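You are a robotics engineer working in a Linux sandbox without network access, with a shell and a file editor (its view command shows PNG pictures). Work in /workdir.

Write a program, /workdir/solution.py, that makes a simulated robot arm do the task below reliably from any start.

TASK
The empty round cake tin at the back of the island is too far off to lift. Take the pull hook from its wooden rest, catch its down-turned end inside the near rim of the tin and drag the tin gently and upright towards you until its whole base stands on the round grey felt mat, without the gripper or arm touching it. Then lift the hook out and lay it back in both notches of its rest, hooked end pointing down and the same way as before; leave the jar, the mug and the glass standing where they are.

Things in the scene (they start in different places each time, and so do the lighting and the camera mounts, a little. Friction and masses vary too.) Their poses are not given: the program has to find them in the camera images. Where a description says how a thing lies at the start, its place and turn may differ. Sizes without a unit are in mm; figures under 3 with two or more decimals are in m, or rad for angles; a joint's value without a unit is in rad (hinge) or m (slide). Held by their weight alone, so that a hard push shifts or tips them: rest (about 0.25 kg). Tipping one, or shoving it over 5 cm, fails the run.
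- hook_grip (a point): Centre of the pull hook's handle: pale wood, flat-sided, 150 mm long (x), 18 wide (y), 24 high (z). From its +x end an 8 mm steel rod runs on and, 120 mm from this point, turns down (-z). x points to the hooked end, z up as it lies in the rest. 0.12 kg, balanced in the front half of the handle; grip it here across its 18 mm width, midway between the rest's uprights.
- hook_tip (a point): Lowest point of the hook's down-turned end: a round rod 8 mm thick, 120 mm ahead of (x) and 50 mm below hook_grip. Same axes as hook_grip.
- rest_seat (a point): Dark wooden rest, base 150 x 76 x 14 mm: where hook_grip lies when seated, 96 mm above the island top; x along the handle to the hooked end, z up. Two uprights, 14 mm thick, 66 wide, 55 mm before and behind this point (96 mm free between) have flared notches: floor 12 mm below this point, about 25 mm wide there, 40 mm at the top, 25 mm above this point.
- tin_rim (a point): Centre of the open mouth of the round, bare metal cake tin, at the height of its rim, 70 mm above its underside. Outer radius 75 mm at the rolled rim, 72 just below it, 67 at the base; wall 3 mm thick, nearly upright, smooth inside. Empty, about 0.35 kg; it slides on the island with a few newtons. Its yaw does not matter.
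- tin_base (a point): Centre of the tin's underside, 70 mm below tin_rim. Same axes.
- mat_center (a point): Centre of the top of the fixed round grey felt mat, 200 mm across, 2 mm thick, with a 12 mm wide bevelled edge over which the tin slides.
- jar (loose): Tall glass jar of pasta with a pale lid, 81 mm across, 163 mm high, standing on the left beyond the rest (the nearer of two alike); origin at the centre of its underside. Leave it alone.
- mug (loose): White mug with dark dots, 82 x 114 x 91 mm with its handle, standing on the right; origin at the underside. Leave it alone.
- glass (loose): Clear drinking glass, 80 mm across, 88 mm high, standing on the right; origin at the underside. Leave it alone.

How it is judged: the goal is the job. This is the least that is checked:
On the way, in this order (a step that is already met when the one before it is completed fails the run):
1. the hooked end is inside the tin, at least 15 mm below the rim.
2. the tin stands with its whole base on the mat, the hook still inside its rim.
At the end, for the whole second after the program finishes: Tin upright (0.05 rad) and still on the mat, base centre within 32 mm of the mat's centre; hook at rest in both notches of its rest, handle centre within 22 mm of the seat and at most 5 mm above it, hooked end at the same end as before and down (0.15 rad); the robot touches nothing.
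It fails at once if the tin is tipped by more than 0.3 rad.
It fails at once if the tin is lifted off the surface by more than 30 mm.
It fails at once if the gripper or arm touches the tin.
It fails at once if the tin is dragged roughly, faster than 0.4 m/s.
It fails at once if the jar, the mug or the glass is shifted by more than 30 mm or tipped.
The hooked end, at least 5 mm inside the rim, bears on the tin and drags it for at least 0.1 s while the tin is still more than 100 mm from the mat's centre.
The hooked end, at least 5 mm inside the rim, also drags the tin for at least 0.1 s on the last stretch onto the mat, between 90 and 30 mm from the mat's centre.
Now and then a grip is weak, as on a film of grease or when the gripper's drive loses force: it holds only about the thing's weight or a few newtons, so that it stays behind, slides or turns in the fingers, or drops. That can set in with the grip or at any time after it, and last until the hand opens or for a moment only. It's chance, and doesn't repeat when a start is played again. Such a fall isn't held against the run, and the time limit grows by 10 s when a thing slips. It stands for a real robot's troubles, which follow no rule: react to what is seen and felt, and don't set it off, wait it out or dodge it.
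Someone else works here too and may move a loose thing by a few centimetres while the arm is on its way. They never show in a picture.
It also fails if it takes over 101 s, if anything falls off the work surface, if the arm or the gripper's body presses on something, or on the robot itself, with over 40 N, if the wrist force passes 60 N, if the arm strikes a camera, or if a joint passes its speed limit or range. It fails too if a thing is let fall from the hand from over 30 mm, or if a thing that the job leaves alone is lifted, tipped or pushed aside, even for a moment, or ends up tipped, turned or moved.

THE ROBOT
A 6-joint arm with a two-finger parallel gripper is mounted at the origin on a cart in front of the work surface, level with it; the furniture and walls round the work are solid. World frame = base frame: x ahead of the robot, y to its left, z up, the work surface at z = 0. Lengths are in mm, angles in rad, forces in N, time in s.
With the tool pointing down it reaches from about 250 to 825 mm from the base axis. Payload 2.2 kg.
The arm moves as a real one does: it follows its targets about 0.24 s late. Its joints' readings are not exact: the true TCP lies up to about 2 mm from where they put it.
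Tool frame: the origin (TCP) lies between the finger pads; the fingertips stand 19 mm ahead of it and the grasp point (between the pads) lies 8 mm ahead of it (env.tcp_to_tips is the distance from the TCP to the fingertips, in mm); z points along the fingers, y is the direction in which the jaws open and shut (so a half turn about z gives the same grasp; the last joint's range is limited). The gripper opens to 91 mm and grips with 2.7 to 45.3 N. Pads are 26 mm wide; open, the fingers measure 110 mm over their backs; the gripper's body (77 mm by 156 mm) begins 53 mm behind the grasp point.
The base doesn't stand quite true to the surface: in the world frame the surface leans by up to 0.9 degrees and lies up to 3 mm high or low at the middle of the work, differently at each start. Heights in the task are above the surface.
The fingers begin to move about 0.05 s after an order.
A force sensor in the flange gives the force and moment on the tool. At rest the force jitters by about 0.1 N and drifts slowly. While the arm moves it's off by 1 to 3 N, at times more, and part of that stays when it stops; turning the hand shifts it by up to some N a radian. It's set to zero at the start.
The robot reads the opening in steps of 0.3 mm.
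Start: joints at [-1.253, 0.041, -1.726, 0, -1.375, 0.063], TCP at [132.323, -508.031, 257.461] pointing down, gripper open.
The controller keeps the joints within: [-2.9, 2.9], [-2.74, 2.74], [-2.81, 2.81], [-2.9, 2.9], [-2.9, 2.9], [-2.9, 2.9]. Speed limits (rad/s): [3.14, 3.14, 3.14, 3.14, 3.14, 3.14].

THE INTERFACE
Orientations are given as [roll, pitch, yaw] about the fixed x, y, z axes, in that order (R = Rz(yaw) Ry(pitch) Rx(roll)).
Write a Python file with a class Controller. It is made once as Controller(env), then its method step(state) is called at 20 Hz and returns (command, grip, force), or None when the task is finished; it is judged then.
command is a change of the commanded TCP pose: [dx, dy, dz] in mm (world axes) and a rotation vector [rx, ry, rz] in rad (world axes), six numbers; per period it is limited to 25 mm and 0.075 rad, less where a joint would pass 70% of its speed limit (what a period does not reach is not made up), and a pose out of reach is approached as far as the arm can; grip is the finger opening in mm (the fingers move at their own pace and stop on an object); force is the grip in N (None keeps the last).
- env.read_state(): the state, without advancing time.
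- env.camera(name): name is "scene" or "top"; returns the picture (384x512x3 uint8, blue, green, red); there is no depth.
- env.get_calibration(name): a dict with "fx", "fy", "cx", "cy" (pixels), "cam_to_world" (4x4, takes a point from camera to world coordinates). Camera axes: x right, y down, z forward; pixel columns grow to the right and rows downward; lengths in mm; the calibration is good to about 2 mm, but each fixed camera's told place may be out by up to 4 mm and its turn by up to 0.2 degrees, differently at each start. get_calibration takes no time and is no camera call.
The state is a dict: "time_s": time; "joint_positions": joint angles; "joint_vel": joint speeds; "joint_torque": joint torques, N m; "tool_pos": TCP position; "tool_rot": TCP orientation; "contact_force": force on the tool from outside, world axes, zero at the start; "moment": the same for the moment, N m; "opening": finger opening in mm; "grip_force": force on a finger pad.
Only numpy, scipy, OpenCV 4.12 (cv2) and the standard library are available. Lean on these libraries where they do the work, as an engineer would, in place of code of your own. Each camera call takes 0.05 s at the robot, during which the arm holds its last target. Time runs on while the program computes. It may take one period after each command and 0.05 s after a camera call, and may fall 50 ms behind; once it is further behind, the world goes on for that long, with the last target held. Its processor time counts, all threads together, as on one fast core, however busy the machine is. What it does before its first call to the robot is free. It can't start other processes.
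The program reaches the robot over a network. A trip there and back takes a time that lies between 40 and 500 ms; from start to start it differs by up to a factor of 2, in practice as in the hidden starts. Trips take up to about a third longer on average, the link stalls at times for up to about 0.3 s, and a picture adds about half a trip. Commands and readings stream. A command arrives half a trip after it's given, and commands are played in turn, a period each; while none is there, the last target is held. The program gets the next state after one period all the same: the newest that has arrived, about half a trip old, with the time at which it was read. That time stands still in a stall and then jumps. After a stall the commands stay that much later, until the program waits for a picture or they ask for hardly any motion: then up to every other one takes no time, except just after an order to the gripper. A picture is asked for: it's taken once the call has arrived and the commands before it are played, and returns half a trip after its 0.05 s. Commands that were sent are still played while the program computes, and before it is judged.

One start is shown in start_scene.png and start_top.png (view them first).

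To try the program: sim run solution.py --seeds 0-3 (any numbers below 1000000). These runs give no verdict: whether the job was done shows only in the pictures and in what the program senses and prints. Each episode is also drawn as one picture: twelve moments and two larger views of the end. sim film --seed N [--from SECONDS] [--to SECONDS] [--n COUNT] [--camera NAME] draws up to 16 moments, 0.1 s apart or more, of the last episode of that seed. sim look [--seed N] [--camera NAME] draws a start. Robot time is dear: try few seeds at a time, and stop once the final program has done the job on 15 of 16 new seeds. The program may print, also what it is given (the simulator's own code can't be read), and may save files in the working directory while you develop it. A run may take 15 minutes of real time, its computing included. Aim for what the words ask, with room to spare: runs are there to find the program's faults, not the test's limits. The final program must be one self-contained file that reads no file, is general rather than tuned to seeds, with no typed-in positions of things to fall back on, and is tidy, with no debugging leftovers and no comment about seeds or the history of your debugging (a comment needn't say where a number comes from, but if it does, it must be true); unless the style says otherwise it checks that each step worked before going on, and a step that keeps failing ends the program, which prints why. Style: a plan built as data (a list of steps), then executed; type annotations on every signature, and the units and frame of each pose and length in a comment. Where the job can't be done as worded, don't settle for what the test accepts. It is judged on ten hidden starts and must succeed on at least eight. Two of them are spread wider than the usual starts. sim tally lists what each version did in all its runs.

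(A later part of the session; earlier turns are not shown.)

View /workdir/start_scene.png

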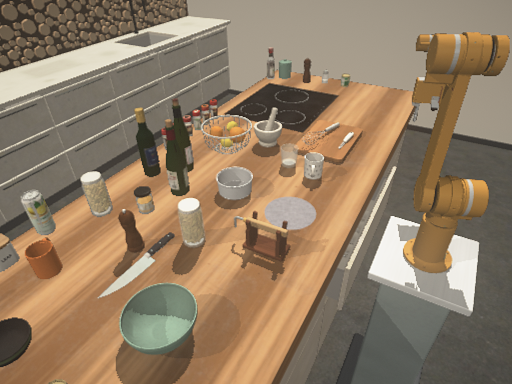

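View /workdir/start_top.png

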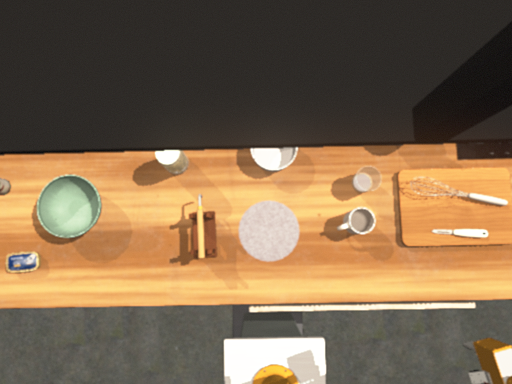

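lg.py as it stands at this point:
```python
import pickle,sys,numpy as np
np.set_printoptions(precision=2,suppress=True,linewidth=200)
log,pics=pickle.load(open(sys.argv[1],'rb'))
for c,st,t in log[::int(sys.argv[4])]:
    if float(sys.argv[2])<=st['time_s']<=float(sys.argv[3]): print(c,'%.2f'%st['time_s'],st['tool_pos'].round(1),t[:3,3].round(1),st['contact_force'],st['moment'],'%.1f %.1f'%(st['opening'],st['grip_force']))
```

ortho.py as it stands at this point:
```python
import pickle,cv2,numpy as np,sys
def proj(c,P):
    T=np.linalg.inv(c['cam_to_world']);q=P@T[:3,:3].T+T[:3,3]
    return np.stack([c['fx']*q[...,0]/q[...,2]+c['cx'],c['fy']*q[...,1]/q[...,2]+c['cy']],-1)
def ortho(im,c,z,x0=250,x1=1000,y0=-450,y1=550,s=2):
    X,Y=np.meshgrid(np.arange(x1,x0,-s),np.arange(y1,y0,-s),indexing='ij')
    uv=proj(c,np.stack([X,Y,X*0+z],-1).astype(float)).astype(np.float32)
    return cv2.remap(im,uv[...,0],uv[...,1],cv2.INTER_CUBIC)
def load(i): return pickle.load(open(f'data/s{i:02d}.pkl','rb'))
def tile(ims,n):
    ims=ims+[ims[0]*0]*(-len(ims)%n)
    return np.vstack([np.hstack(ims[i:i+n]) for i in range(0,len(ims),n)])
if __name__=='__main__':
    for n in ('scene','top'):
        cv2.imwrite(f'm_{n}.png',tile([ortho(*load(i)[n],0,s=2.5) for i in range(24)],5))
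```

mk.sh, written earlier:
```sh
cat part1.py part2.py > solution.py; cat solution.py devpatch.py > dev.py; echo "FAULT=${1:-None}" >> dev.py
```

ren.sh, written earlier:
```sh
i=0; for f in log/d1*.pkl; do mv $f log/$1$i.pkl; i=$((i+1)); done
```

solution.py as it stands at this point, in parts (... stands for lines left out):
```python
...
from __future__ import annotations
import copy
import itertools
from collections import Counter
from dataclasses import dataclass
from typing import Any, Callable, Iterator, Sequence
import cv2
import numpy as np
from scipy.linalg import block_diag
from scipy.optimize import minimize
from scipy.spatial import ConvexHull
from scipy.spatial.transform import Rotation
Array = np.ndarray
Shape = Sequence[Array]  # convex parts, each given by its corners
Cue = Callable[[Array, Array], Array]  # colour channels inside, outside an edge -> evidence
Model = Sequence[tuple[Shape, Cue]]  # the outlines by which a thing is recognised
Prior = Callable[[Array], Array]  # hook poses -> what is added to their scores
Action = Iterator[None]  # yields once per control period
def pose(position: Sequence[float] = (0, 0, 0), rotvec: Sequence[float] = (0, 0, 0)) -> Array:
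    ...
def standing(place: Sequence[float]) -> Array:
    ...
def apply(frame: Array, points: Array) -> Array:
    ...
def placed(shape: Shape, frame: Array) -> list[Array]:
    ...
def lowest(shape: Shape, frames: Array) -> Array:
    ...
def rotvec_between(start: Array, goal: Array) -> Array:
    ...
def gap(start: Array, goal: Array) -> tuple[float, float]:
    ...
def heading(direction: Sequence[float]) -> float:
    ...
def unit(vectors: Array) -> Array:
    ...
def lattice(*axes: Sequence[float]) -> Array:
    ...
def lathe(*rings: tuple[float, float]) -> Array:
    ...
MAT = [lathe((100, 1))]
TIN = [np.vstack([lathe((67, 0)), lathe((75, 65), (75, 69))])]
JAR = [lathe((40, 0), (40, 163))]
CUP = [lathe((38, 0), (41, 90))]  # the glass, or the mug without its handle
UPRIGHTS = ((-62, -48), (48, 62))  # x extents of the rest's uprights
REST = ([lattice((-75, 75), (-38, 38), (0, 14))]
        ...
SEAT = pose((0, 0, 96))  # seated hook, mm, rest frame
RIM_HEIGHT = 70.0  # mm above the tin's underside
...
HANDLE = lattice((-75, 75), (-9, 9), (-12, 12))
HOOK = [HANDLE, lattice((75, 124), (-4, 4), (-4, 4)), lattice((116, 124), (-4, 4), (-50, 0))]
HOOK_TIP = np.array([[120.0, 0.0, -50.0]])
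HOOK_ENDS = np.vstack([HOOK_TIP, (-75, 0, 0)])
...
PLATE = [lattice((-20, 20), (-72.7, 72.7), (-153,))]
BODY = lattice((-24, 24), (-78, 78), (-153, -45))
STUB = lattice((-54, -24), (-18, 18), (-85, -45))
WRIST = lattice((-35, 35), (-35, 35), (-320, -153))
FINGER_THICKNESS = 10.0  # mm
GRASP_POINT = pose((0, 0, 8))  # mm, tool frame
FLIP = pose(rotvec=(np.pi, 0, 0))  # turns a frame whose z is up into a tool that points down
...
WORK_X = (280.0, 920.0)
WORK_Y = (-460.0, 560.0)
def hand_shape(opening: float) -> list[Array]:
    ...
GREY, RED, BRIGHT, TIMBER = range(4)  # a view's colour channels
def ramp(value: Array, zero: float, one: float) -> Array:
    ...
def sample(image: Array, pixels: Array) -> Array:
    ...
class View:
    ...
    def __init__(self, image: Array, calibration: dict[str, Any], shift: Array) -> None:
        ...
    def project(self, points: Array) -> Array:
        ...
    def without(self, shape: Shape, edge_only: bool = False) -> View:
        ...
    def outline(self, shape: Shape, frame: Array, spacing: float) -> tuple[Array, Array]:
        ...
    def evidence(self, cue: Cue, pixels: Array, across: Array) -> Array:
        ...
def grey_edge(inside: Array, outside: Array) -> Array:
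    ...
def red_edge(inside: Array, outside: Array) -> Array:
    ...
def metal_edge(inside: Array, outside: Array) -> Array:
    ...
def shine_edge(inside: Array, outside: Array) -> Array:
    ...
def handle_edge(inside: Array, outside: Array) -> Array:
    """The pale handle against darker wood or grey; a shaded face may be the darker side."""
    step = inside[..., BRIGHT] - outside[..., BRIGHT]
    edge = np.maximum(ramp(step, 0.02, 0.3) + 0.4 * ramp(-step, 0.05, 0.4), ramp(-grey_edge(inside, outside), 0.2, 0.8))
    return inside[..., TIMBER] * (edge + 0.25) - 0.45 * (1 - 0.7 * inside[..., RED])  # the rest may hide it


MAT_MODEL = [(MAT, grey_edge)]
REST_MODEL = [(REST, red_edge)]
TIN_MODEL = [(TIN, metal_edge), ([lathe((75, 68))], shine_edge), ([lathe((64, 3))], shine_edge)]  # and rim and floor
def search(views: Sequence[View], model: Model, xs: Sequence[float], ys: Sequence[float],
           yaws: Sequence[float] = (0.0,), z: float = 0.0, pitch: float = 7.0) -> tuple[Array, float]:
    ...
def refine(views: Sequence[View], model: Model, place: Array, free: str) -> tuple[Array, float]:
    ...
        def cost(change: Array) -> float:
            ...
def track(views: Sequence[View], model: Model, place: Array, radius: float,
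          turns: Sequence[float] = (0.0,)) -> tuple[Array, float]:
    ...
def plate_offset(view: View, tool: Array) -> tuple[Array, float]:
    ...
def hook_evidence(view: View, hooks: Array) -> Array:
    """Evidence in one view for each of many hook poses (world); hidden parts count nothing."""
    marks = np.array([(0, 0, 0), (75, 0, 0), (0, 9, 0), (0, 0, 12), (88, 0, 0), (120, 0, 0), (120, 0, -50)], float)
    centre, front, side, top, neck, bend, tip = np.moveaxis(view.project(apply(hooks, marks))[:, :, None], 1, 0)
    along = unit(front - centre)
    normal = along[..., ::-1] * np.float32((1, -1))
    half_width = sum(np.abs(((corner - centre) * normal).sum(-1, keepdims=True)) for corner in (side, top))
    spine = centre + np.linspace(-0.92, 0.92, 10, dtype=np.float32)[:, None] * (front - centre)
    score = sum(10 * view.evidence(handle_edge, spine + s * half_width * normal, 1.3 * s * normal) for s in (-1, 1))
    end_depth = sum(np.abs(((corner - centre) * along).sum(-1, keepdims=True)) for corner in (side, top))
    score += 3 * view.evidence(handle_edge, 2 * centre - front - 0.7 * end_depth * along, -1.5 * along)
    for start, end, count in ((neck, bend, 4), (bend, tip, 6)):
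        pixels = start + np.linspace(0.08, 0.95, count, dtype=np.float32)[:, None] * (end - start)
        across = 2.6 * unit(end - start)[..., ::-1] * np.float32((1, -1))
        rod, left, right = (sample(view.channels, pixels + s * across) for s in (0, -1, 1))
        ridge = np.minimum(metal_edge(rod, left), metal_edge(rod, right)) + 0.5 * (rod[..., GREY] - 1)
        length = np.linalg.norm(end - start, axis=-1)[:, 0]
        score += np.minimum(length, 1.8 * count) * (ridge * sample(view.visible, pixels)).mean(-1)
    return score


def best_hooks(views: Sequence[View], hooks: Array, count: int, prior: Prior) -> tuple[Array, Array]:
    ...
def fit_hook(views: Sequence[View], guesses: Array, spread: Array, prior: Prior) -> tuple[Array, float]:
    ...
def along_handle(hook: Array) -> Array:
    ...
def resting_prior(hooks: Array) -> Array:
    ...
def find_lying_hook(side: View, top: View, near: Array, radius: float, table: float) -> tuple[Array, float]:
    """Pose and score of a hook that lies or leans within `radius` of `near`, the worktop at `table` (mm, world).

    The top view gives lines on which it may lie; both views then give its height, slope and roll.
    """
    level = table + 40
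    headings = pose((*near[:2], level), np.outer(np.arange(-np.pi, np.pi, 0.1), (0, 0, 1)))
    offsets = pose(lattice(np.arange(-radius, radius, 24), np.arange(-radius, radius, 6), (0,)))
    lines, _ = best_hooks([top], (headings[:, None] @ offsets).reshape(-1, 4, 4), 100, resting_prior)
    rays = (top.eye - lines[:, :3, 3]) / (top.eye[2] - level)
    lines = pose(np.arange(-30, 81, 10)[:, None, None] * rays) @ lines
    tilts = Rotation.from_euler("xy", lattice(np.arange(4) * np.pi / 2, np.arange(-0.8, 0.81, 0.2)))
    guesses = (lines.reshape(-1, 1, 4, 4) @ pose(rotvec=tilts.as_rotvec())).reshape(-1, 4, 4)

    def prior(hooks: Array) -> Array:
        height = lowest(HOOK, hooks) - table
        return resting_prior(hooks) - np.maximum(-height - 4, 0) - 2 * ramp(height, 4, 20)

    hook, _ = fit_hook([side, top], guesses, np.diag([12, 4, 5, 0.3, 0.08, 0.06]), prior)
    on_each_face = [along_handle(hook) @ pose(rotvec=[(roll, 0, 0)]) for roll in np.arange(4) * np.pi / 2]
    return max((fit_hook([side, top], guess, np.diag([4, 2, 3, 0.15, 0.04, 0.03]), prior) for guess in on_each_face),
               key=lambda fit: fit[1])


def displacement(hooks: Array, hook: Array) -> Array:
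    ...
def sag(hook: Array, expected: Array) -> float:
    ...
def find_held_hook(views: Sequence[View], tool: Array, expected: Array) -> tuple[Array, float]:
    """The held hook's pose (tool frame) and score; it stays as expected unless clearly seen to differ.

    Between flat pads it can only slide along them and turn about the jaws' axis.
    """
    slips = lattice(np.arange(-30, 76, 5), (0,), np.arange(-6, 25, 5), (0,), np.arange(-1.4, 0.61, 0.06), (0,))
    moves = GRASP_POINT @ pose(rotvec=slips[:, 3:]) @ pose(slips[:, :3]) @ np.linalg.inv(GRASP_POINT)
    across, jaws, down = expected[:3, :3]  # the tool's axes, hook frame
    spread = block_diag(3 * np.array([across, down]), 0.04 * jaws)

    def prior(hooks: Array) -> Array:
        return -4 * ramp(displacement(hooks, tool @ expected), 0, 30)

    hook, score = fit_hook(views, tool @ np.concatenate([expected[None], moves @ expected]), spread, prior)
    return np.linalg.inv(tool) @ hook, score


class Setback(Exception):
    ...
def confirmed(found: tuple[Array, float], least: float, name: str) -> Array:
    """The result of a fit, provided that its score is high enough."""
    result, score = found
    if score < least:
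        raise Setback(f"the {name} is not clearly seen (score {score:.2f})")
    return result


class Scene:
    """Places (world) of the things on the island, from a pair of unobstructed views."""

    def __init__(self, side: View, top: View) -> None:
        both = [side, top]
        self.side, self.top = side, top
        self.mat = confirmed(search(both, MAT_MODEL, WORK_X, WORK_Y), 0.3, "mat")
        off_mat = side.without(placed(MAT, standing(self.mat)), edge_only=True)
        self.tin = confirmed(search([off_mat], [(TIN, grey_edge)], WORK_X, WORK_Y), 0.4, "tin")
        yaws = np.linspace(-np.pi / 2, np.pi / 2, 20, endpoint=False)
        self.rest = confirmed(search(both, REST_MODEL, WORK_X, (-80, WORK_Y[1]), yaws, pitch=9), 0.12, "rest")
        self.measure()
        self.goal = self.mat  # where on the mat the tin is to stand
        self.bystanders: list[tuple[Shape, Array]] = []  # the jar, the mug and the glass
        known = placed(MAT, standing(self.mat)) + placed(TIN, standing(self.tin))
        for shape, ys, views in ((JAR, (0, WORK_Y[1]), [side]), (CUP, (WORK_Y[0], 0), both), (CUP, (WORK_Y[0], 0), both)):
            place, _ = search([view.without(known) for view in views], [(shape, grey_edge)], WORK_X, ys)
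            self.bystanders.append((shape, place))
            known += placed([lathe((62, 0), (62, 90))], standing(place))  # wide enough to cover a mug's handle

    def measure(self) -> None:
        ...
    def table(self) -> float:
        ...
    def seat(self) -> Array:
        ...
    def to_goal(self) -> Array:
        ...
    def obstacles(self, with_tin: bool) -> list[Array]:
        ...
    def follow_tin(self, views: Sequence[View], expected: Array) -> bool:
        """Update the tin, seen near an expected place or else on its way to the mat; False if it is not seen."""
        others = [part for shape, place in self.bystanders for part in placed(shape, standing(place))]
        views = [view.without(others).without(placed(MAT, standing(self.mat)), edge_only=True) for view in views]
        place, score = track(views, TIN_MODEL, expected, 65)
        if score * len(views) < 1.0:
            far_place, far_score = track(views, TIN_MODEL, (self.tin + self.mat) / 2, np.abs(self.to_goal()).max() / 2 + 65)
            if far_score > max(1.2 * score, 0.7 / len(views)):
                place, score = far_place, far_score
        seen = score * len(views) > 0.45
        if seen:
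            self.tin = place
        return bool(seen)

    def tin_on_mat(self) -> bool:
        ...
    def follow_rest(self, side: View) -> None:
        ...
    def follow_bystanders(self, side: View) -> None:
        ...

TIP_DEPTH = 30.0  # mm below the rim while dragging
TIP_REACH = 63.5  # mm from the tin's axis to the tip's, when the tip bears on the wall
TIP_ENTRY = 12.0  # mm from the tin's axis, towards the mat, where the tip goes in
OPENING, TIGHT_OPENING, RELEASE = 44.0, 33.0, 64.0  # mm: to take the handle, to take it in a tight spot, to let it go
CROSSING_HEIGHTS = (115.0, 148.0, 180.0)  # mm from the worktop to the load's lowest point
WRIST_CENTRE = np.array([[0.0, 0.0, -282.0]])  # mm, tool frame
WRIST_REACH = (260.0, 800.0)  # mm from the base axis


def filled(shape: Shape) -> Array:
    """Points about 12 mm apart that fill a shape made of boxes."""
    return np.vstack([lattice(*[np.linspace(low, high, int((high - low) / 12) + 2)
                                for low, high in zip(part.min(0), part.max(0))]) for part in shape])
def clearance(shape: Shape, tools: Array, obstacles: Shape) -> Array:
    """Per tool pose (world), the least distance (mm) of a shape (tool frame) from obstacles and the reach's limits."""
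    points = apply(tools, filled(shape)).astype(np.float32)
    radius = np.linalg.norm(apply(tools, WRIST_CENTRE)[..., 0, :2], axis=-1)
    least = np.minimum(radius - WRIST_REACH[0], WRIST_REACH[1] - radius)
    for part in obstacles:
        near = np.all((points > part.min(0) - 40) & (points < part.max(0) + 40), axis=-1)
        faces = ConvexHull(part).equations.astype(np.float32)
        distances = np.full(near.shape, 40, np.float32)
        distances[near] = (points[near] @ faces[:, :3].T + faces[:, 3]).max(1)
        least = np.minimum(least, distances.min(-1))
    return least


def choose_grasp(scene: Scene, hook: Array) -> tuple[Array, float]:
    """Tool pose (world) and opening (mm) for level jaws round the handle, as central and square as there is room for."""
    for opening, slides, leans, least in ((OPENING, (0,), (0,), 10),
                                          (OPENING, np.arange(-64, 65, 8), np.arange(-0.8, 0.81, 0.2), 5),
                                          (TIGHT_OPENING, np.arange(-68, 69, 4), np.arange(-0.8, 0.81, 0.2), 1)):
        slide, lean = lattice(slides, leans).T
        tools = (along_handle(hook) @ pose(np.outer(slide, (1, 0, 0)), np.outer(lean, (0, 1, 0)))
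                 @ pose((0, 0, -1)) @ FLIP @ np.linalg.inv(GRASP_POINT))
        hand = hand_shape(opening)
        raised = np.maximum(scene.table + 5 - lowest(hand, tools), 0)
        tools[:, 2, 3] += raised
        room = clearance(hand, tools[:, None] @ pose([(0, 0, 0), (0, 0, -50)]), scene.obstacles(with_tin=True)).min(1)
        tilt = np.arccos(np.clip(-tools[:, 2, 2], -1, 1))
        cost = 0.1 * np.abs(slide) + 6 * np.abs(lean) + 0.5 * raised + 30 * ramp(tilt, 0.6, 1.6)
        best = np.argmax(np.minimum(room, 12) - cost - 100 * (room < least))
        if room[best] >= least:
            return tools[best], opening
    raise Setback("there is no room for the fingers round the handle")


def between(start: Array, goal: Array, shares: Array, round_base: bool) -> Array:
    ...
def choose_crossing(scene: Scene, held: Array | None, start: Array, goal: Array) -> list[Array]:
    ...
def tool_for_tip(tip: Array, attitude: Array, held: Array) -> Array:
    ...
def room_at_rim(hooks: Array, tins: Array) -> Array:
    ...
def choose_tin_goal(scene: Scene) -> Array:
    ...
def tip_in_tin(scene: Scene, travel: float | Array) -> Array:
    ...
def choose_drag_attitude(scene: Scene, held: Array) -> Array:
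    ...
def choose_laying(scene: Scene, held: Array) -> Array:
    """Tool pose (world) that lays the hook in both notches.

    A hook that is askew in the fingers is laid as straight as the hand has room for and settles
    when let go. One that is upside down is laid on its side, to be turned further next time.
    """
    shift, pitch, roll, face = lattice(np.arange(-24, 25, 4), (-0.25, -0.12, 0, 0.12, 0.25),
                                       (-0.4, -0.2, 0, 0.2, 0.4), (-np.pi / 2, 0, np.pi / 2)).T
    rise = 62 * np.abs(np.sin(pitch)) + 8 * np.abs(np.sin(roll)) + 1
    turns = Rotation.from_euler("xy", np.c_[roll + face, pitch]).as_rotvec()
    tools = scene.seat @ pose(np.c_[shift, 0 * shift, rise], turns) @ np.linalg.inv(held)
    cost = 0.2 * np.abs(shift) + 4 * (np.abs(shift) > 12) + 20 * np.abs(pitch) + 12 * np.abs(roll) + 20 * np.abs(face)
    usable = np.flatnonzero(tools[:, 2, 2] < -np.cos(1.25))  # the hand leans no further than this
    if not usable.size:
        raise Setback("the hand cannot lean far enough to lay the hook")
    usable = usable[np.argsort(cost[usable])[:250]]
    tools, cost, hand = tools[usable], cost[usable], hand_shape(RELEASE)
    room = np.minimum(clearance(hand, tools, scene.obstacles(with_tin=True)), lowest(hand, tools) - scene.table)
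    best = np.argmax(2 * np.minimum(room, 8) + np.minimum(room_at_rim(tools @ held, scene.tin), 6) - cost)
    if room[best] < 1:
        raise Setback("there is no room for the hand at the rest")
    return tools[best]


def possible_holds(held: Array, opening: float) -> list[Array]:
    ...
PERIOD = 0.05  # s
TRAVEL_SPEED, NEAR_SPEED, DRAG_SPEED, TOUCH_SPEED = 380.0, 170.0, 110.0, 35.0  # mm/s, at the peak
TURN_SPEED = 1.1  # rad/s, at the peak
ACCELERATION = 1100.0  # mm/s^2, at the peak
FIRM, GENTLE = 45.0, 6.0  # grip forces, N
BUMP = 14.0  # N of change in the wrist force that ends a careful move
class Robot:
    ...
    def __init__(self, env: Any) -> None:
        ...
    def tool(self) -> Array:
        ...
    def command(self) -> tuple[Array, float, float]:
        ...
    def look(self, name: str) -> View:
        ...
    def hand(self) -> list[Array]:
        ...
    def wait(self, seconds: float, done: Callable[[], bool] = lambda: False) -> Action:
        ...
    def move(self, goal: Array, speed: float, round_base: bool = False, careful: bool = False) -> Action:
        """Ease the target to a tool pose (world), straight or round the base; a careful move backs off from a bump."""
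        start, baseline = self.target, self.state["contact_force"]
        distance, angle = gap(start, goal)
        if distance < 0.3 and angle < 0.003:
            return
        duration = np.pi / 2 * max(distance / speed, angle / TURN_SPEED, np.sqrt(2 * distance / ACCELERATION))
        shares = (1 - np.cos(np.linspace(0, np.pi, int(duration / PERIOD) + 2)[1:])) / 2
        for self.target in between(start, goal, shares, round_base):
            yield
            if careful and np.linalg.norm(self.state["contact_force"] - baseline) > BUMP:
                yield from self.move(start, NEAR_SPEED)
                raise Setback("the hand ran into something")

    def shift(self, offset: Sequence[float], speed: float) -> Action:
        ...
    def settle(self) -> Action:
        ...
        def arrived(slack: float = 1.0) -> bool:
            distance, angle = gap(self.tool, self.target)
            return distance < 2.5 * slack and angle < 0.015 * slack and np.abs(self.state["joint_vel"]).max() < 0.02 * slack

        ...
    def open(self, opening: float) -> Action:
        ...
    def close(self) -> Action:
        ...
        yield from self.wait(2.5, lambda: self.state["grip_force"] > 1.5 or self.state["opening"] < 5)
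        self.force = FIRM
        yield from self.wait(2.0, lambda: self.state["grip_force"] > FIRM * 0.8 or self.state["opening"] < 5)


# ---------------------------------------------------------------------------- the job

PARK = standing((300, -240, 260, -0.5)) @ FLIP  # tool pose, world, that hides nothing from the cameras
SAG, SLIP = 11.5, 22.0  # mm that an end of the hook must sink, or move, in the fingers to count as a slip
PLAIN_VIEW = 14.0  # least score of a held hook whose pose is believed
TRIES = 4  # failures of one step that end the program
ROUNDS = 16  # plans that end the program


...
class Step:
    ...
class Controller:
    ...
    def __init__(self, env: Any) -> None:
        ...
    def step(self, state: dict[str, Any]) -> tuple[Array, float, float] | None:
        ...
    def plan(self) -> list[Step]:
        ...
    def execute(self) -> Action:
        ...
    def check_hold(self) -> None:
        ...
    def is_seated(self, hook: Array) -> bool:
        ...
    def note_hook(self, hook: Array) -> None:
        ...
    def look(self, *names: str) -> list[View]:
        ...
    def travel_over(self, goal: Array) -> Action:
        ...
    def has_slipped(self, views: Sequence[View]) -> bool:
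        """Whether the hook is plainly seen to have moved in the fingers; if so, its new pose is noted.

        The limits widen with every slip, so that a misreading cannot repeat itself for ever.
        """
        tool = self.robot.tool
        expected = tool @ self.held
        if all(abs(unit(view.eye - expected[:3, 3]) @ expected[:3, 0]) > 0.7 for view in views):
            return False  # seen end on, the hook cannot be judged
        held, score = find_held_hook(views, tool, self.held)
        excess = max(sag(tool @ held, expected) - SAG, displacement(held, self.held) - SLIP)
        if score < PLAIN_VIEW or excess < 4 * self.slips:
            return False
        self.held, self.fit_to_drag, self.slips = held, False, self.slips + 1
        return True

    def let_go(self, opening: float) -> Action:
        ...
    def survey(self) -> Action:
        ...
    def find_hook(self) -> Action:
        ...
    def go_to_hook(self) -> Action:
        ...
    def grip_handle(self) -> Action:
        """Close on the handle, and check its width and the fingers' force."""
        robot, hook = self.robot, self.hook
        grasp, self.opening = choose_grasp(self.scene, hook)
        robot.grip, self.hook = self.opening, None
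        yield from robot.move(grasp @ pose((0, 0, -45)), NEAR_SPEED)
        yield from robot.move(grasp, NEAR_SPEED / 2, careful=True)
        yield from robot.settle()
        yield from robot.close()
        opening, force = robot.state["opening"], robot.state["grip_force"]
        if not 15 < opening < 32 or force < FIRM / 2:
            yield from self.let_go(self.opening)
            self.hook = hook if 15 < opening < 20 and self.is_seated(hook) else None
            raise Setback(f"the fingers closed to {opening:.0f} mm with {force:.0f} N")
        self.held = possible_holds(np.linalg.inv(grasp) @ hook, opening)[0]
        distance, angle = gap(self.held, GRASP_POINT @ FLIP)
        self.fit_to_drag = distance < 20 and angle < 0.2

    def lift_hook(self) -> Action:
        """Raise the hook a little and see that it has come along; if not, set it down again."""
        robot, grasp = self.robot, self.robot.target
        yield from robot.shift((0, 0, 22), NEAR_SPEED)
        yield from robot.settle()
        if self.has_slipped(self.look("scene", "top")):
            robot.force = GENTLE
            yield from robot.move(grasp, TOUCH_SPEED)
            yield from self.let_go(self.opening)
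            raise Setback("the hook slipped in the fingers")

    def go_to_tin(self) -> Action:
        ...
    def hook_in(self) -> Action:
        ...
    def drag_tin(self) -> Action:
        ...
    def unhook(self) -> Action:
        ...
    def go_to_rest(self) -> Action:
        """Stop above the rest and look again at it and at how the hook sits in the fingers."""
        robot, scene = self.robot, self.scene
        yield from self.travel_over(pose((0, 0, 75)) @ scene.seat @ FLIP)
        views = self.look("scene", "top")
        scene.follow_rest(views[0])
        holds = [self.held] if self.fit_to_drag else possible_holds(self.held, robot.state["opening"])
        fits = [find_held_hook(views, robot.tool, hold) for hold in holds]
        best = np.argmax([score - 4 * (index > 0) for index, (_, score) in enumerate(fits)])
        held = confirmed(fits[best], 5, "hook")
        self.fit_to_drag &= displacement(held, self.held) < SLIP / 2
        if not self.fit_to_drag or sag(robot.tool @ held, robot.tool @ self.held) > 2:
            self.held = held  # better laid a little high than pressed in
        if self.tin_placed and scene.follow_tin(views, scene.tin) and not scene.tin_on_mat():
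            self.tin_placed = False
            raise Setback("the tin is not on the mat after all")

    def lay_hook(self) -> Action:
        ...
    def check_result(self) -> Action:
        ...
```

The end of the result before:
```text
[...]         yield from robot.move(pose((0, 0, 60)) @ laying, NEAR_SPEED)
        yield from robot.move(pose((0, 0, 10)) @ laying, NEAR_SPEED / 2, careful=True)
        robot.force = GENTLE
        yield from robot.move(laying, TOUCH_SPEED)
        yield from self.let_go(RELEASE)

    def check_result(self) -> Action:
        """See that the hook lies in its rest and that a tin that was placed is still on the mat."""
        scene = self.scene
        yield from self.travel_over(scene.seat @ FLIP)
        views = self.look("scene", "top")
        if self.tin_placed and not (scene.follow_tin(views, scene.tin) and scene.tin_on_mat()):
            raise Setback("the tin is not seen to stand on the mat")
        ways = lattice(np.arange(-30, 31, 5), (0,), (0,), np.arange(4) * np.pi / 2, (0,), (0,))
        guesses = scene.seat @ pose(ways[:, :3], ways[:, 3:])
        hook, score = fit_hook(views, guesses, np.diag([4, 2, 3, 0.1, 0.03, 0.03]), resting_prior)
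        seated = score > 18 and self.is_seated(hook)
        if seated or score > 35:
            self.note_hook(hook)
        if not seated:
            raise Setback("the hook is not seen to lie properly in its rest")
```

```bash
cd /workdir; python3 - <<'E'
def rep(a,b):
    global s
    assert s.count(a)>=1,a
    s=s.replace(a,b)
def between(a,b,new):
    global s
    i=s.index(a); j=s.index(b,i); s=s[:i]+new+s[j:]
s=open('part2.py').read()
rep('''"""Places (world) of the things on the island, from a pair of unobstructed views."""''','''"""Places (world) of the things on the island, from unobstructed side ("scene") and top views."""''')
rep("        self.goal = self.mat  #","        self.tin_at_first = self.tin\n        self.goal = self.mat  #")
rep('''            far_place, far_score = track(views, TIN_MODEL, (self.tin + self.mat) / 2, np.abs(self.to_goal()).max() / 2 + 65)
''','''            half_way = np.r_[self.tin_at_first[:2] - self.mat[:2], 0, 0] / 2
            far_place, far_score = track(views, TIN_MODEL, self.mat + half_way, np.abs(half_way).max() + 80)
''')
rep('''        for shape, ys, views in ((JAR, (0, WORK_Y[1]), [side]), (CUP, (WORK_Y[0], 0), both), (CUP, (WORK_Y[0], 0), both)):
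''','''        left, right = (0, WORK_Y[1]), (WORK_Y[0], 0)
        for shape, ys, views in ((JAR, left, [side]), (CUP, right, both), (CUP, right, both)):
''')
rep("        for self.target in between(start, goal, shares, round_base):\n","        for target in between(start, goal, shares, round_base):\n            self.target = target\n")
between('        """Whether the hook is plainly seen','        if all(abs(unit','''        """Whether the grip has gone slack, or the hook is plainly seen to have moved in the fingers.

        A new pose is noted. The limits widen with every slip, so that a misreading cannot repeat for ever.
        """
        if self.robot.state["grip_force"] < FIRM / 2:
            self.fit_to_drag = False
            return True
        tool = self.robot.tool
        expected = tool @ self.held
''')
rep('''        robot, grasp = self.robot, self.robot.target
''','''        robot, grasp = self.robot, self.robot.target
        from_rest = self.is_seated(grasp @ self.held)
''')
rep('''            yield from self.let_go(self.opening)
            raise Setback("the hook slipped in the fingers")''','''            yield from self.let_go(self.opening)
            if from_rest:
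                yield from self.check_result()
            raise Setback("the hook slipped in the fingers")''')
between("        held = confirmed(fits[best]","        if self.tin_placed and scene.follow_tin",'''        if not self.fit_to_drag or fits[best][1] > PLAIN_VIEW * 0.75:
            held = confirmed(fits[best], 5, "hook")
            self.fit_to_drag &= displacement(held, self.held) < SLIP / 2
            if not self.fit_to_drag or sag(robot.tool @ held, robot.tool @ self.held) > 2:
                self.held = held  # better laid a little high than pressed in
''')
rep('''    """Tool pose (world) and opening (mm) for level jaws round the handle, as central and square as there is room for."""
''','''    """Tool pose (world) and opening (mm) for level jaws round the handle, as central and square as room allows."""
    # Openings, slides along the handle (mm), leans about the jaws' axis (rad) and least room (mm), in turn.
''')
rep('''    """Per tool pose (world), the least distance (mm) of a shape (tool frame) from obstacles and the reach's limits."""''','''    """Per tool pose, the least distance (mm) of a shape (tool frame) from obstacles (world) and limits of reach."""''')
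rep('''        """Ease the target to a tool pose (world), straight or round the base; a careful move backs off from a bump."""''','''        """Ease the target to a tool pose (world) at `speed` mm/s; a careful move backs off from a bump."""''')
rep('''            return distance < 2.5 * slack and angle < 0.015 * slack and np.abs(self.state["joint_vel"]).max() < 0.02 * slack''','''            return max(distance / 2.5, angle / 0.015, np.abs(self.state["joint_vel"]).max() / 0.02) < slack''')
rep('''    shift, pitch, roll, face = lattice''','''    # Departures from the seat, in its frame: mm along x, rad about y and x, and the face that is down.
    shift, pitch, roll, face = lattice''')
rep("WRIST_REACH = (260.0, 800.0)  # mm from the base axis","WRIST_REACH = (260.0, 800.0)  # mm from the base axis within which the wrist's centre is kept")
rep("PARK = standing((300, -240, 260, -0.5)) @ FLIP  # tool pose, world, that hides nothing from the cameras","PARK = standing((300, -240, 260, -0.5)) @ FLIP  # tool pose (mm, world) at which the arm is out of the cameras' way")
open('part2.py','w').write(s)
s=open('part1.py').read()
rep('''    edge = np.maximum(ramp(step, 0.02, 0.3) + 0.4 * ramp(-step, 0.05, 0.4), ramp(-grey_edge(inside, outside), 0.2, 0.8))
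''','''    on_wood = ramp(step, 0.02, 0.3) + 0.4 * ramp(-step, 0.05, 0.4)
    edge = np.maximum(on_wood, ramp(-grey_edge(inside, outside), 0.2, 0.8))
''')
rep('''    marks = np.array([(0, 0, 0), (75''','''    # Landmarks in mm, hook frame.
    marks = np.array([(0, 0, 0), (75''')
rep('''    slips = lattice(np.arange(-30, 76''','''    # Slides (mm) and turns (rad) to try, tool frame.
    slips = lattice(np.arange(-30, 76''')
rep("    level = table + 40\n","    level = table + 40  # mm, world z\n")
open('part1.py','w').write(s)
E
sh mk.sh; awk 'length>120{print FILENAME": "FNR": "length}' solution.py; python3 - <<'E'
import ast
t=ast.parse(open('/workdir/solution.py').read())
for n in ast.walk(t):
    if isinstance(n,ast.FunctionDef) and (n.returns is None or any(a.annotation is None and a.arg!='self' for a in n.args.args)): print('unannotated',n.name)
E
sim run solution.py --seeds 100-103
```

```text
seed 100: ran (34.12 s, 2.52 s of it while the program computed)
  peaks (forces smoothed over 0.04 s; joint_speed as a share of its limit): {'wrist_N': 1.81, 'joint_speed': 0.24}
  printed:
    Done: the tin is on the mat and the hook is in its rest.
seed 101: ran (36.46 s, 2.42 s of it while the program computed)
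  peaks (forces smoothed over 0.04 s; joint_speed as a share of its limit): {'wrist_N': 1.81, 'joint_speed': 0.26}
  printed:
    Done: the tin is on the mat and the hook is in its rest.
seed 102: ran (39.0 s, 2.53 s of it while the program computed)
  peaks (forces smoothed over 0.04 s; joint_speed as a share of its limit): {'wrist_N': 1.65, 'joint_speed': 0.45}; upsets: ['tin was moved 26 mm at 18.9 s']
  printed:
    Done: the tin is on the mat and the hook is in its rest.
seed 103: ran (39.79 s, 2.51 s of it while the program computed)
  peaks (forces smoothed over 0.04 s; joint_speed as a share of its limit): {'wrist_N': 1.68, 'joint_speed': 0.33}; upsets: ['tin was moved 18 mm at 4.7 s']
  printed:
    Done: the tin is on the mat and the hook is in its rest.
seed 100 drawn, picture: /workdir/pics/film_52_100.png
seed 101 drawn, picture: /workdir/pics/film_52_101.png
seed 102 drawn, picture: /workdir/pics/film_52_102.png
seed 103 drawn, picture: /workdir/pics/film_52_103.png
4 run
```

```bash
cd /workdir; sim run solution.py --seeds 104-109
```

```text
seed 104: ran (37.22 s, 2.35 s of it while the program computed)
  peaks (forces smoothed over 0.04 s; joint_speed as a share of its limit): {'wrist_N': 1.67, 'joint_speed': 0.29}
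  printed:
    Done: the tin is on the mat and the hook is in its rest.
seed 105: ran (39.62 s, 2.51 s of it while the program computed)
  peaks (forces smoothed over 0.04 s; joint_speed as a share of its limit): {'wrist_N': 1.71, 'joint_speed': 0.25}; upsets: ['tin was moved 29 mm at 19.7 s']
  printed:
    Done: the tin is on the mat and the hook is in its rest.
seed 106: ran (35.04 s, 2.58 s of it while the program computed)
  peaks (forces smoothed over 0.04 s; joint_speed as a share of its limit): {'wrist_N': 1.78, 'joint_speed': 0.3}
  printed:
    Done: the tin is on the mat and the hook is in its rest.
seed 107: ran (37.77 s, 2.41 s of it while the program computed)
  peaks (forces smoothed over 0.04 s; joint_speed as a share of its limit): {'wrist_N': 1.74, 'joint_speed': 0.39}
  printed:
    Done: the tin is on the mat and the hook is in its rest.
seed 108: ran (37.73 s, 2.42 s of it while the program computed)
  peaks (forces smoothed over 0.04 s; joint_speed as a share of its limit): {'wrist_N': 1.88, 'joint_speed': 0.26}; upsets: ['tin was moved 27 mm at 15.5 s']
  printed:
    Done: the tin is on the mat and the hook is in its rest.
seed 109: ran (49.31 s, 2.76 s of it while the program computed)
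  peaks (forces smoothed over 0.04 s; joint_speed as a share of its limit): {'wrist_N': 1.84, 'joint_speed': 0.24}
  printed:
    13.7 s, 'grip the handle' failed: the fingers closed to 18 mm with 21 N.
    21.1 s, 'grip the handle' failed: the fingers closed to 18 mm with 21 N.
    Done: the tin is on the mat and the hook is in its rest.
seed 104 drawn, picture: /workdir/pics/film_58_104.png
seed 105 drawn, picture: /workdir/pics/film_58_105.png
seed 106 drawn, picture: /workdir/pics/film_58_106.png
seed 107 drawn, picture: /workdir/pics/film_58_107.png
seed 108 drawn, picture: /workdir/pics/film_58_108.png
seed 109 drawn, picture: /workdir/pics/film_58_109.png
6 run
```

```bash
cd /workdir; cp solution.py v1.py; sh mk.sh; cat >> dev.py <<'E'
_C2=Controller
class Controller(_C2):
    def plan(s):
        p=super().plan()
        return p[:4] if s.scene is None else []
E
sim run dev.py --seeds 109; sh ren.sh p; python3 lg.py log/p0.pkl 9.5 14 2 | cut -c1-130
```

```text
seed 109: ran (13.82 s, 1.36 s of it while the program computed)
  peaks (forces smoothed over 0.04 s; joint_speed as a share of its limit): {'wrist_N': 1.6, 'joint_speed': 0.24}
  printed:
    0.0 survey
           mat 0.79 [635.   0.   0.   0.]
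           tin 0.89 [802. -35.   0.   0.]
           rest 0.53 [548.   240.     0.     0.31]
           hook 45.09 [552.01 239.32  88.39   0.     0.     0.38]
    2.0 go to the hook
           plate [-0.45  1.8 ] 0.59
           plate [1.5 1.2] 0.45
           hook 51.01 [548.74 240.3   98.64   0.     0.     0.39]
           track rest 55 [551.42 238.77  -2.39   0.44] [-1.17  2.02  0.    0.03] 0.51
    6.2 grip the handle
    10.3 lift the hook
           held [ 0.35  0.    0.57 -0.   -0.02  0.  ] 33.4
    Done: the tin is on the mat and the hook is in its rest.
    final tin-mat [-163.59   38.98] hook None
seed 109 drawn, picture: /workdir/pics/film_59_109.png
1 run
grip the handle 9.50 [549.  239.8 104.3] [548.7 240.3 103.1] [ 3.31 -3.56  0.52] [ 0.02 -0.04 -0.12] 44.1 0.0
grip the handle 9.59 [549.  239.8 104.2] [548.7 240.3 103.1] [ 3.06 -3.54  0.54] [ 0.02 -0.04 -0.12] 44.1 0.0
grip the handle 9.71 [548.9 239.8 104.1] [548.7 240.3 103.1] [ 2.89 -3.26  0.59] [ 0.03 -0.01 -0.12] 40.1 0.0
grip the handle 9.78 [548.9 239.8 104. ] [548.7 240.3 103.1] [ 2.97 -3.15  0.93] [ 0.02 -0.02 -0.14] 32.7 0.0
grip the handle 9.88 [548.9 239.8 104. ] [548.7 240.3 103.1] [ 2.94 -3.23  0.63] [ 0.01 -0.03 -0.1 ] 21.9 0.0
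grip the handle 10.00 [548.9 239.8 104. ] [548.7 240.3 103.1] [ 3.03 -3.5   1.22] [-0.01 -0.01 -0.12] 18.2 5.9
grip the handle 10.10 [548.9 239.8 104. ] [548.7 240.3 103.1] [ 2.88 -3.25  1.34] [ 0.01 -0.01 -0.13] 18.0 5.9
grip the handle 10.19 [548.9 239.8 104. ] [548.7 240.3 103.1] [ 3.   -3.28  1.37] [ 0.02 -0.02 -0.13] 18.0 5.9
lift the hook 10.29 [548.9 239.8 104. ] [548.7 240.3 104.2] [ 3.26 -3.01  1.18] [ 0.05 -0.02 -0.13] 18.0 44.8
lift the hook 10.38 [548.9 239.8 104. ] [548.7 240.3 111.7] [ 3.16 -3.31  1.43] [ 0.01 -0.04 -0.13] 18.0 44.8
lift the hook 10.47 [548.9 239.8 104. ] [548.7 240.3 121. ] [ 2.98 -3.29  1.48] [-0.   -0.05 -0.14] 18.0 44.8
lift the hook 10.57 [548.9 239.8 104. ] [548.7 240.3 125.1] [ 3.34 -3.19  1.45] [ 0.01 -0.03 -0.13] 18.0 44.8
lift the hook 10.68 [548.9 239.8 104. ] [548.7 240.3 125.1] [ 3.13 -3.35  1.46] [ 0.02 -0.04 -0.13] 18.0 44.8
lift the hook 10.79 [548.9 239.8 104. ] [548.7 240.3 125.1] [ 2.98 -3.27  1.52] [ 0.03 -0.03 -0.13] 18.0 44.8
lift the hook 10.79 [548.9 239.8 104. ] [548.7 240.3 125.1] [ 2.98 -3.27  1.52] [ 0.03 -0.03 -0.13] 18.0 44.8
lift the hook 11.00 [545.6 238.2 107.3] [548.7 240.3 125.1] [ 2.86 -3.24 -1.23] [ 0.01 -0.01 -0.12] 18.0 44.8
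lift the hook 11.09 [545.3 238.  113.2] [548.7 240.3 125.1] [ 3.08 -3.58 -1.88] [-0.03  0.01 -0.12] 18.0 44.8
lift the hook 11.19 [547.1 238.9 119.7] [548.7 240.3 125.1] [ 3.42 -3.54 -0.72] [-0.   -0.02 -0.11] 18.0 44.8
lift the hook 11.29 [548.  239.4 123. ] [548.7 240.3 125.1] [ 3.24 -3.47 -1.  ] [-0.01 -0.02 -0.13] 18.0 44.8
```

```bash
cd /workdir; cmp solution.py v1.py && sim run solution.py --seeds 110-115; python3 - <<'E'
import cv2,glob,numpy as np
from ortho import tile
ims=[]
for s in range(100,116):
    f=[x for x in sorted(glob.glob(f'pics/film_*_{s}.png')) if 'film_59' not in x][-1]
    im=cv2.imread(f)
    top=im[675+165:675+365,150:470]; sc=im[675+170:675+370,600+220:600+420]
    o=np.hstack([top,sc]); o=cv2.resize(o,None,fx=.95,fy=.95,interpolation=cv2.INTER_AREA) if 0 else o.copy()
    cv2.putText(o,str(s),(5,190),0,.7,(0,255,0),2); ims.append(cv2.resize(o,None,fx=1.25,fy=1.25,interpolation=cv2.INTER_CUBIC))
cv2.imwrite('z.png',tile(ims,3))
E
```

View /workdir/z.png

```text
seed 110: ran (35.62 s, 2.48 s of it while the program computed)
  peaks (forces smoothed over 0.04 s; joint_speed as a share of its limit): {'wrist_N': 1.98, 'joint_speed': 0.26}
  printed:
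    Done: the tin is on the mat and the hook is in its rest.
seed 111: ran (34.53 s, 2.56 s of it while the program computed)
  peaks (forces smoothed over 0.04 s; joint_speed as a share of its limit): {'wrist_N': 1.61, 'joint_speed': 0.34}
  printed:
    Done: the tin is on the mat and the hook is in its rest.
seed 112: ran (40.68 s, 2.44 s of it while the program computed)
  peaks (forces smoothed over 0.04 s; joint_speed as a share of its limit): {'wrist_N': 1.73, 'joint_speed': 0.28}
  printed:
    Done: the tin is on the mat and the hook is in its rest.
seed 113: ran (39.17 s, 2.48 s of it while the program computed)
  peaks (forces smoothed over 0.04 s; joint_speed as a share of its limit): {'wrist_N': 1.7, 'joint_speed': 0.26}
  printed:
    Done: the tin is on the mat and the hook is in its rest.
seed 114: ran (34.83 s, 2.92 s of it while the program computed)
  peaks (forces smoothed over 0.04 s; joint_speed as a share of its limit): {'wrist_N': 1.66, 'joint_speed': 0.26}
  printed:
    Done: the tin is on the mat and the hook is in its rest.
seed 115: ran (37.33 s, 2.52 s of it while the program computed)
  peaks (forces smoothed over 0.04 s; joint_speed as a share of its limit): {'wrist_N': 1.97, 'joint_speed': 0.34}
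  printed:
    Done: the tin is on the mat and the hook is in its rest.
seed 110 drawn, picture: /workdir/pics/film_65_110.png
seed 111 drawn, picture: /workdir/pics/film_65_111.png
seed 112 drawn, picture: /workdir/pics/film_65_112.png
seed 113 drawn, picture: /workdir/pics/film_65_113.png
seed 114 drawn, picture: /workdir/pics/film_65_114.png
seed 115 drawn, picture: /workdir/pics/film_65_115.png
6 run
```

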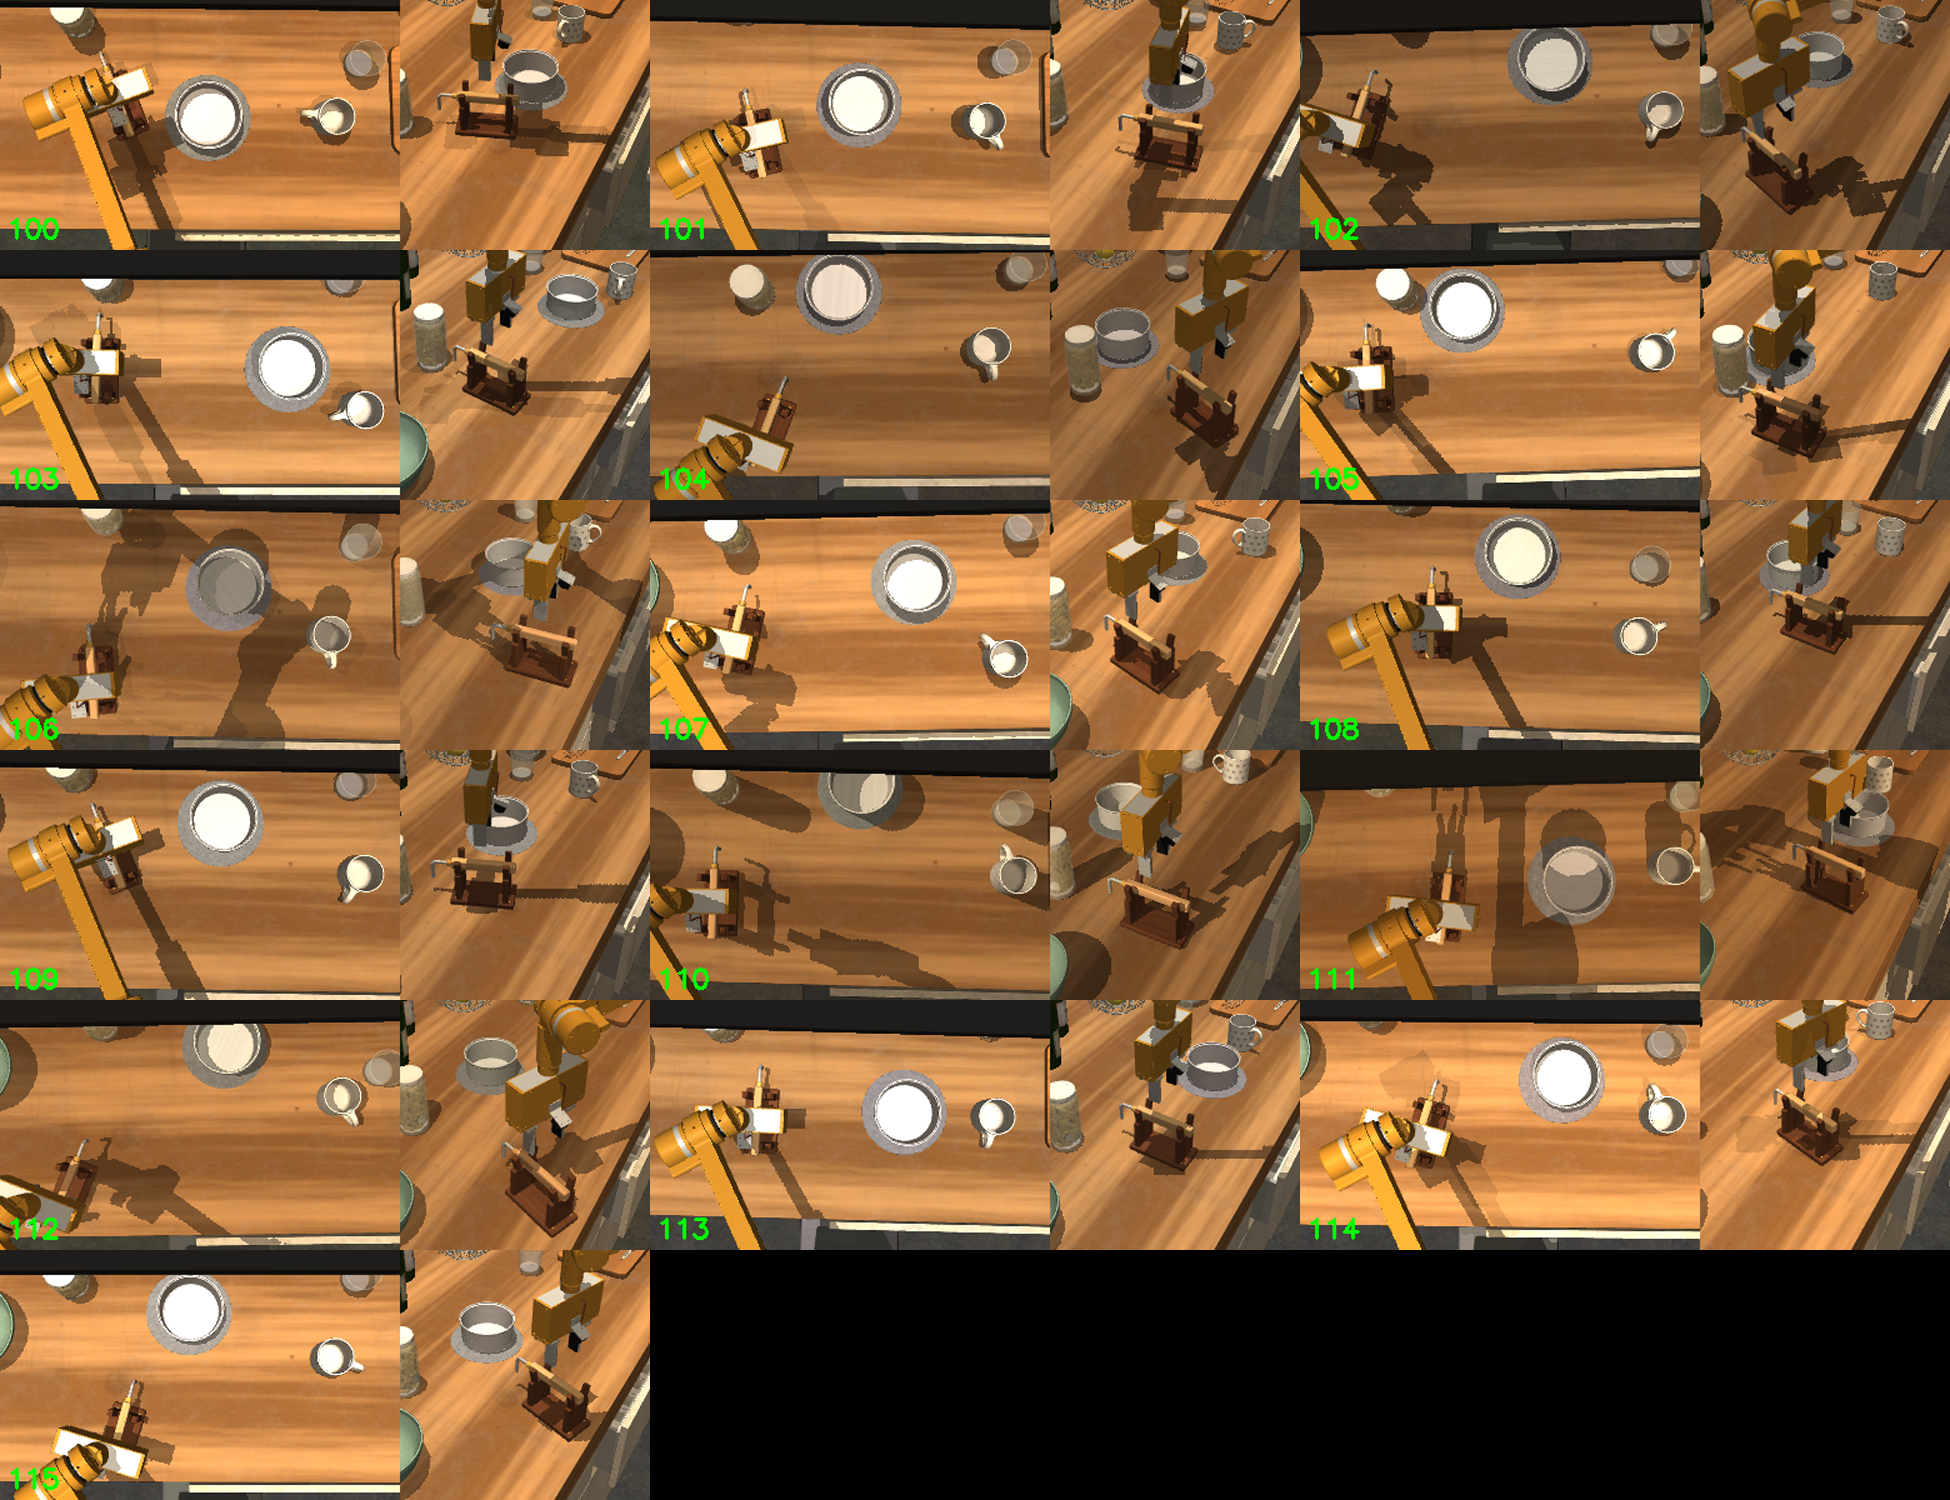

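```bash
cd /workdir; cat > mock.py <<'E'
from solution import *
import pickle
log,pics=pickle.load(open('log/b0.pkl','rb'))
class Env:
    def read_state(s): return log[0][1]
    def pick(s,n):
        c=[p for p in pics if p[1]==n and p[0]!='drag the tin' and (p[4]['opening']>30)==(st['opening']>30)]
        return min(c,key=lambda p:np.linalg.norm(p[4]['tool_pos']-st['tool_pos'])+p[4]['time_s']*.5)
    def camera(s,n): return s.pick(n)[2]
    def get_calibration(s,n): return s.pick(n)[3]
st=dict(log[0][1]); c=Controller(Env()); T=c.robot.tool; grips=0; closed=False
for k in range(900):
    r=c.step(st)
    if r is None: break
    T=pose(T[:3,3]+r[0][:3])@pose(rotvec=r[0][3:])@pose(-T[:3,3])@T
    grips+=(r[1]==0 and not closed); closed=r[1]==0
    f=(3 if grips==1 and T[2,3]>115 else r[2])*closed
    st=dict(st,time_s=k*.05,tool_pos=T[:3,3],tool_rot=Rotation.from_matrix(T[:3,:3]).as_euler('xyz'),joint_vel=np.zeros(6),opening=max(r[1],18),grip_force=f)
    if grips==2 and T[2,3]>150: print('regripped and carried on; fit to drag:',c.fit_to_drag); break
E
python3 mock.py; cmp solution.py v1.py && echo unchanged; sim tally | tail -30; grep -n -i "seed\|debug\|open(" solution.py
```

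```text
7.9 s, 'lift the hook' failed: the hook slipped in the fingers.
regripped and carried on; fit to drag: True
unchanged
versions 1-11: 36 runs
version 12, dev.py: 1 runs, on seeds 10; peak wrist force 2 N, highest fall 89 mm, largest shift of a thing to be left alone 0 mm
version 13, dev.py: 1 runs, on seeds 12; peak wrist force 2 N, highest fall 0 mm, largest shift of a thing to be left alone 0 mm
version 14, dev.py: 3 runs, on seeds 5,8; peak wrist force 2 N, highest fall 0 mm, largest shift of a thing to be left alone 0 mm
version 15, dev.py: 1 runs, on seeds 3; peak wrist force 2 N, highest fall 20 mm, largest shift of a thing to be left alone 0 mm
version 16, dev.py: 1 runs, on seeds 8; peak wrist force 14 N, highest fall 0 mm, largest shift of a thing to be left alone 0 mm
version 17, dev.py: 1 runs, on seeds 14; peak wrist force 2 N, highest fall 105 mm, largest shift of a thing to be left alone 0 mm
version 18, dev.py: 1 runs, on seeds 23; peak wrist force 6 N, highest fall 34 mm, largest shift of a thing to be left alone 0 mm
version 19, dev.py: 1 runs, on seeds 3; peak wrist force 2 N, highest fall 20 mm, largest shift of a thing to be left alone 0 mm
version 20, dev.py: 1 runs, on seeds 8; peak wrist force 16 N, highest fall 1 mm, largest shift of a thing to be left alone 0 mm
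version 21, dev.py: 1 runs, on seeds 14; peak wrist force 2 N, highest fall 104 mm, largest shift of a thing to be left alone 0 mm
version 22, solution.py as it stands: 16 runs, on seeds 100-115; peak wrist force 2 N, highest fall 7 mm, largest shift of a thing to be left alone 0 mm
version 23, dev.py: 1 runs, on seeds 109; peak wrist force 2 N, highest fall 0 mm, largest shift of a thing to be left alone 0 mm
754:    def open(self, opening: float) -> Action:
904:        yield from self.robot.open(opening)
```

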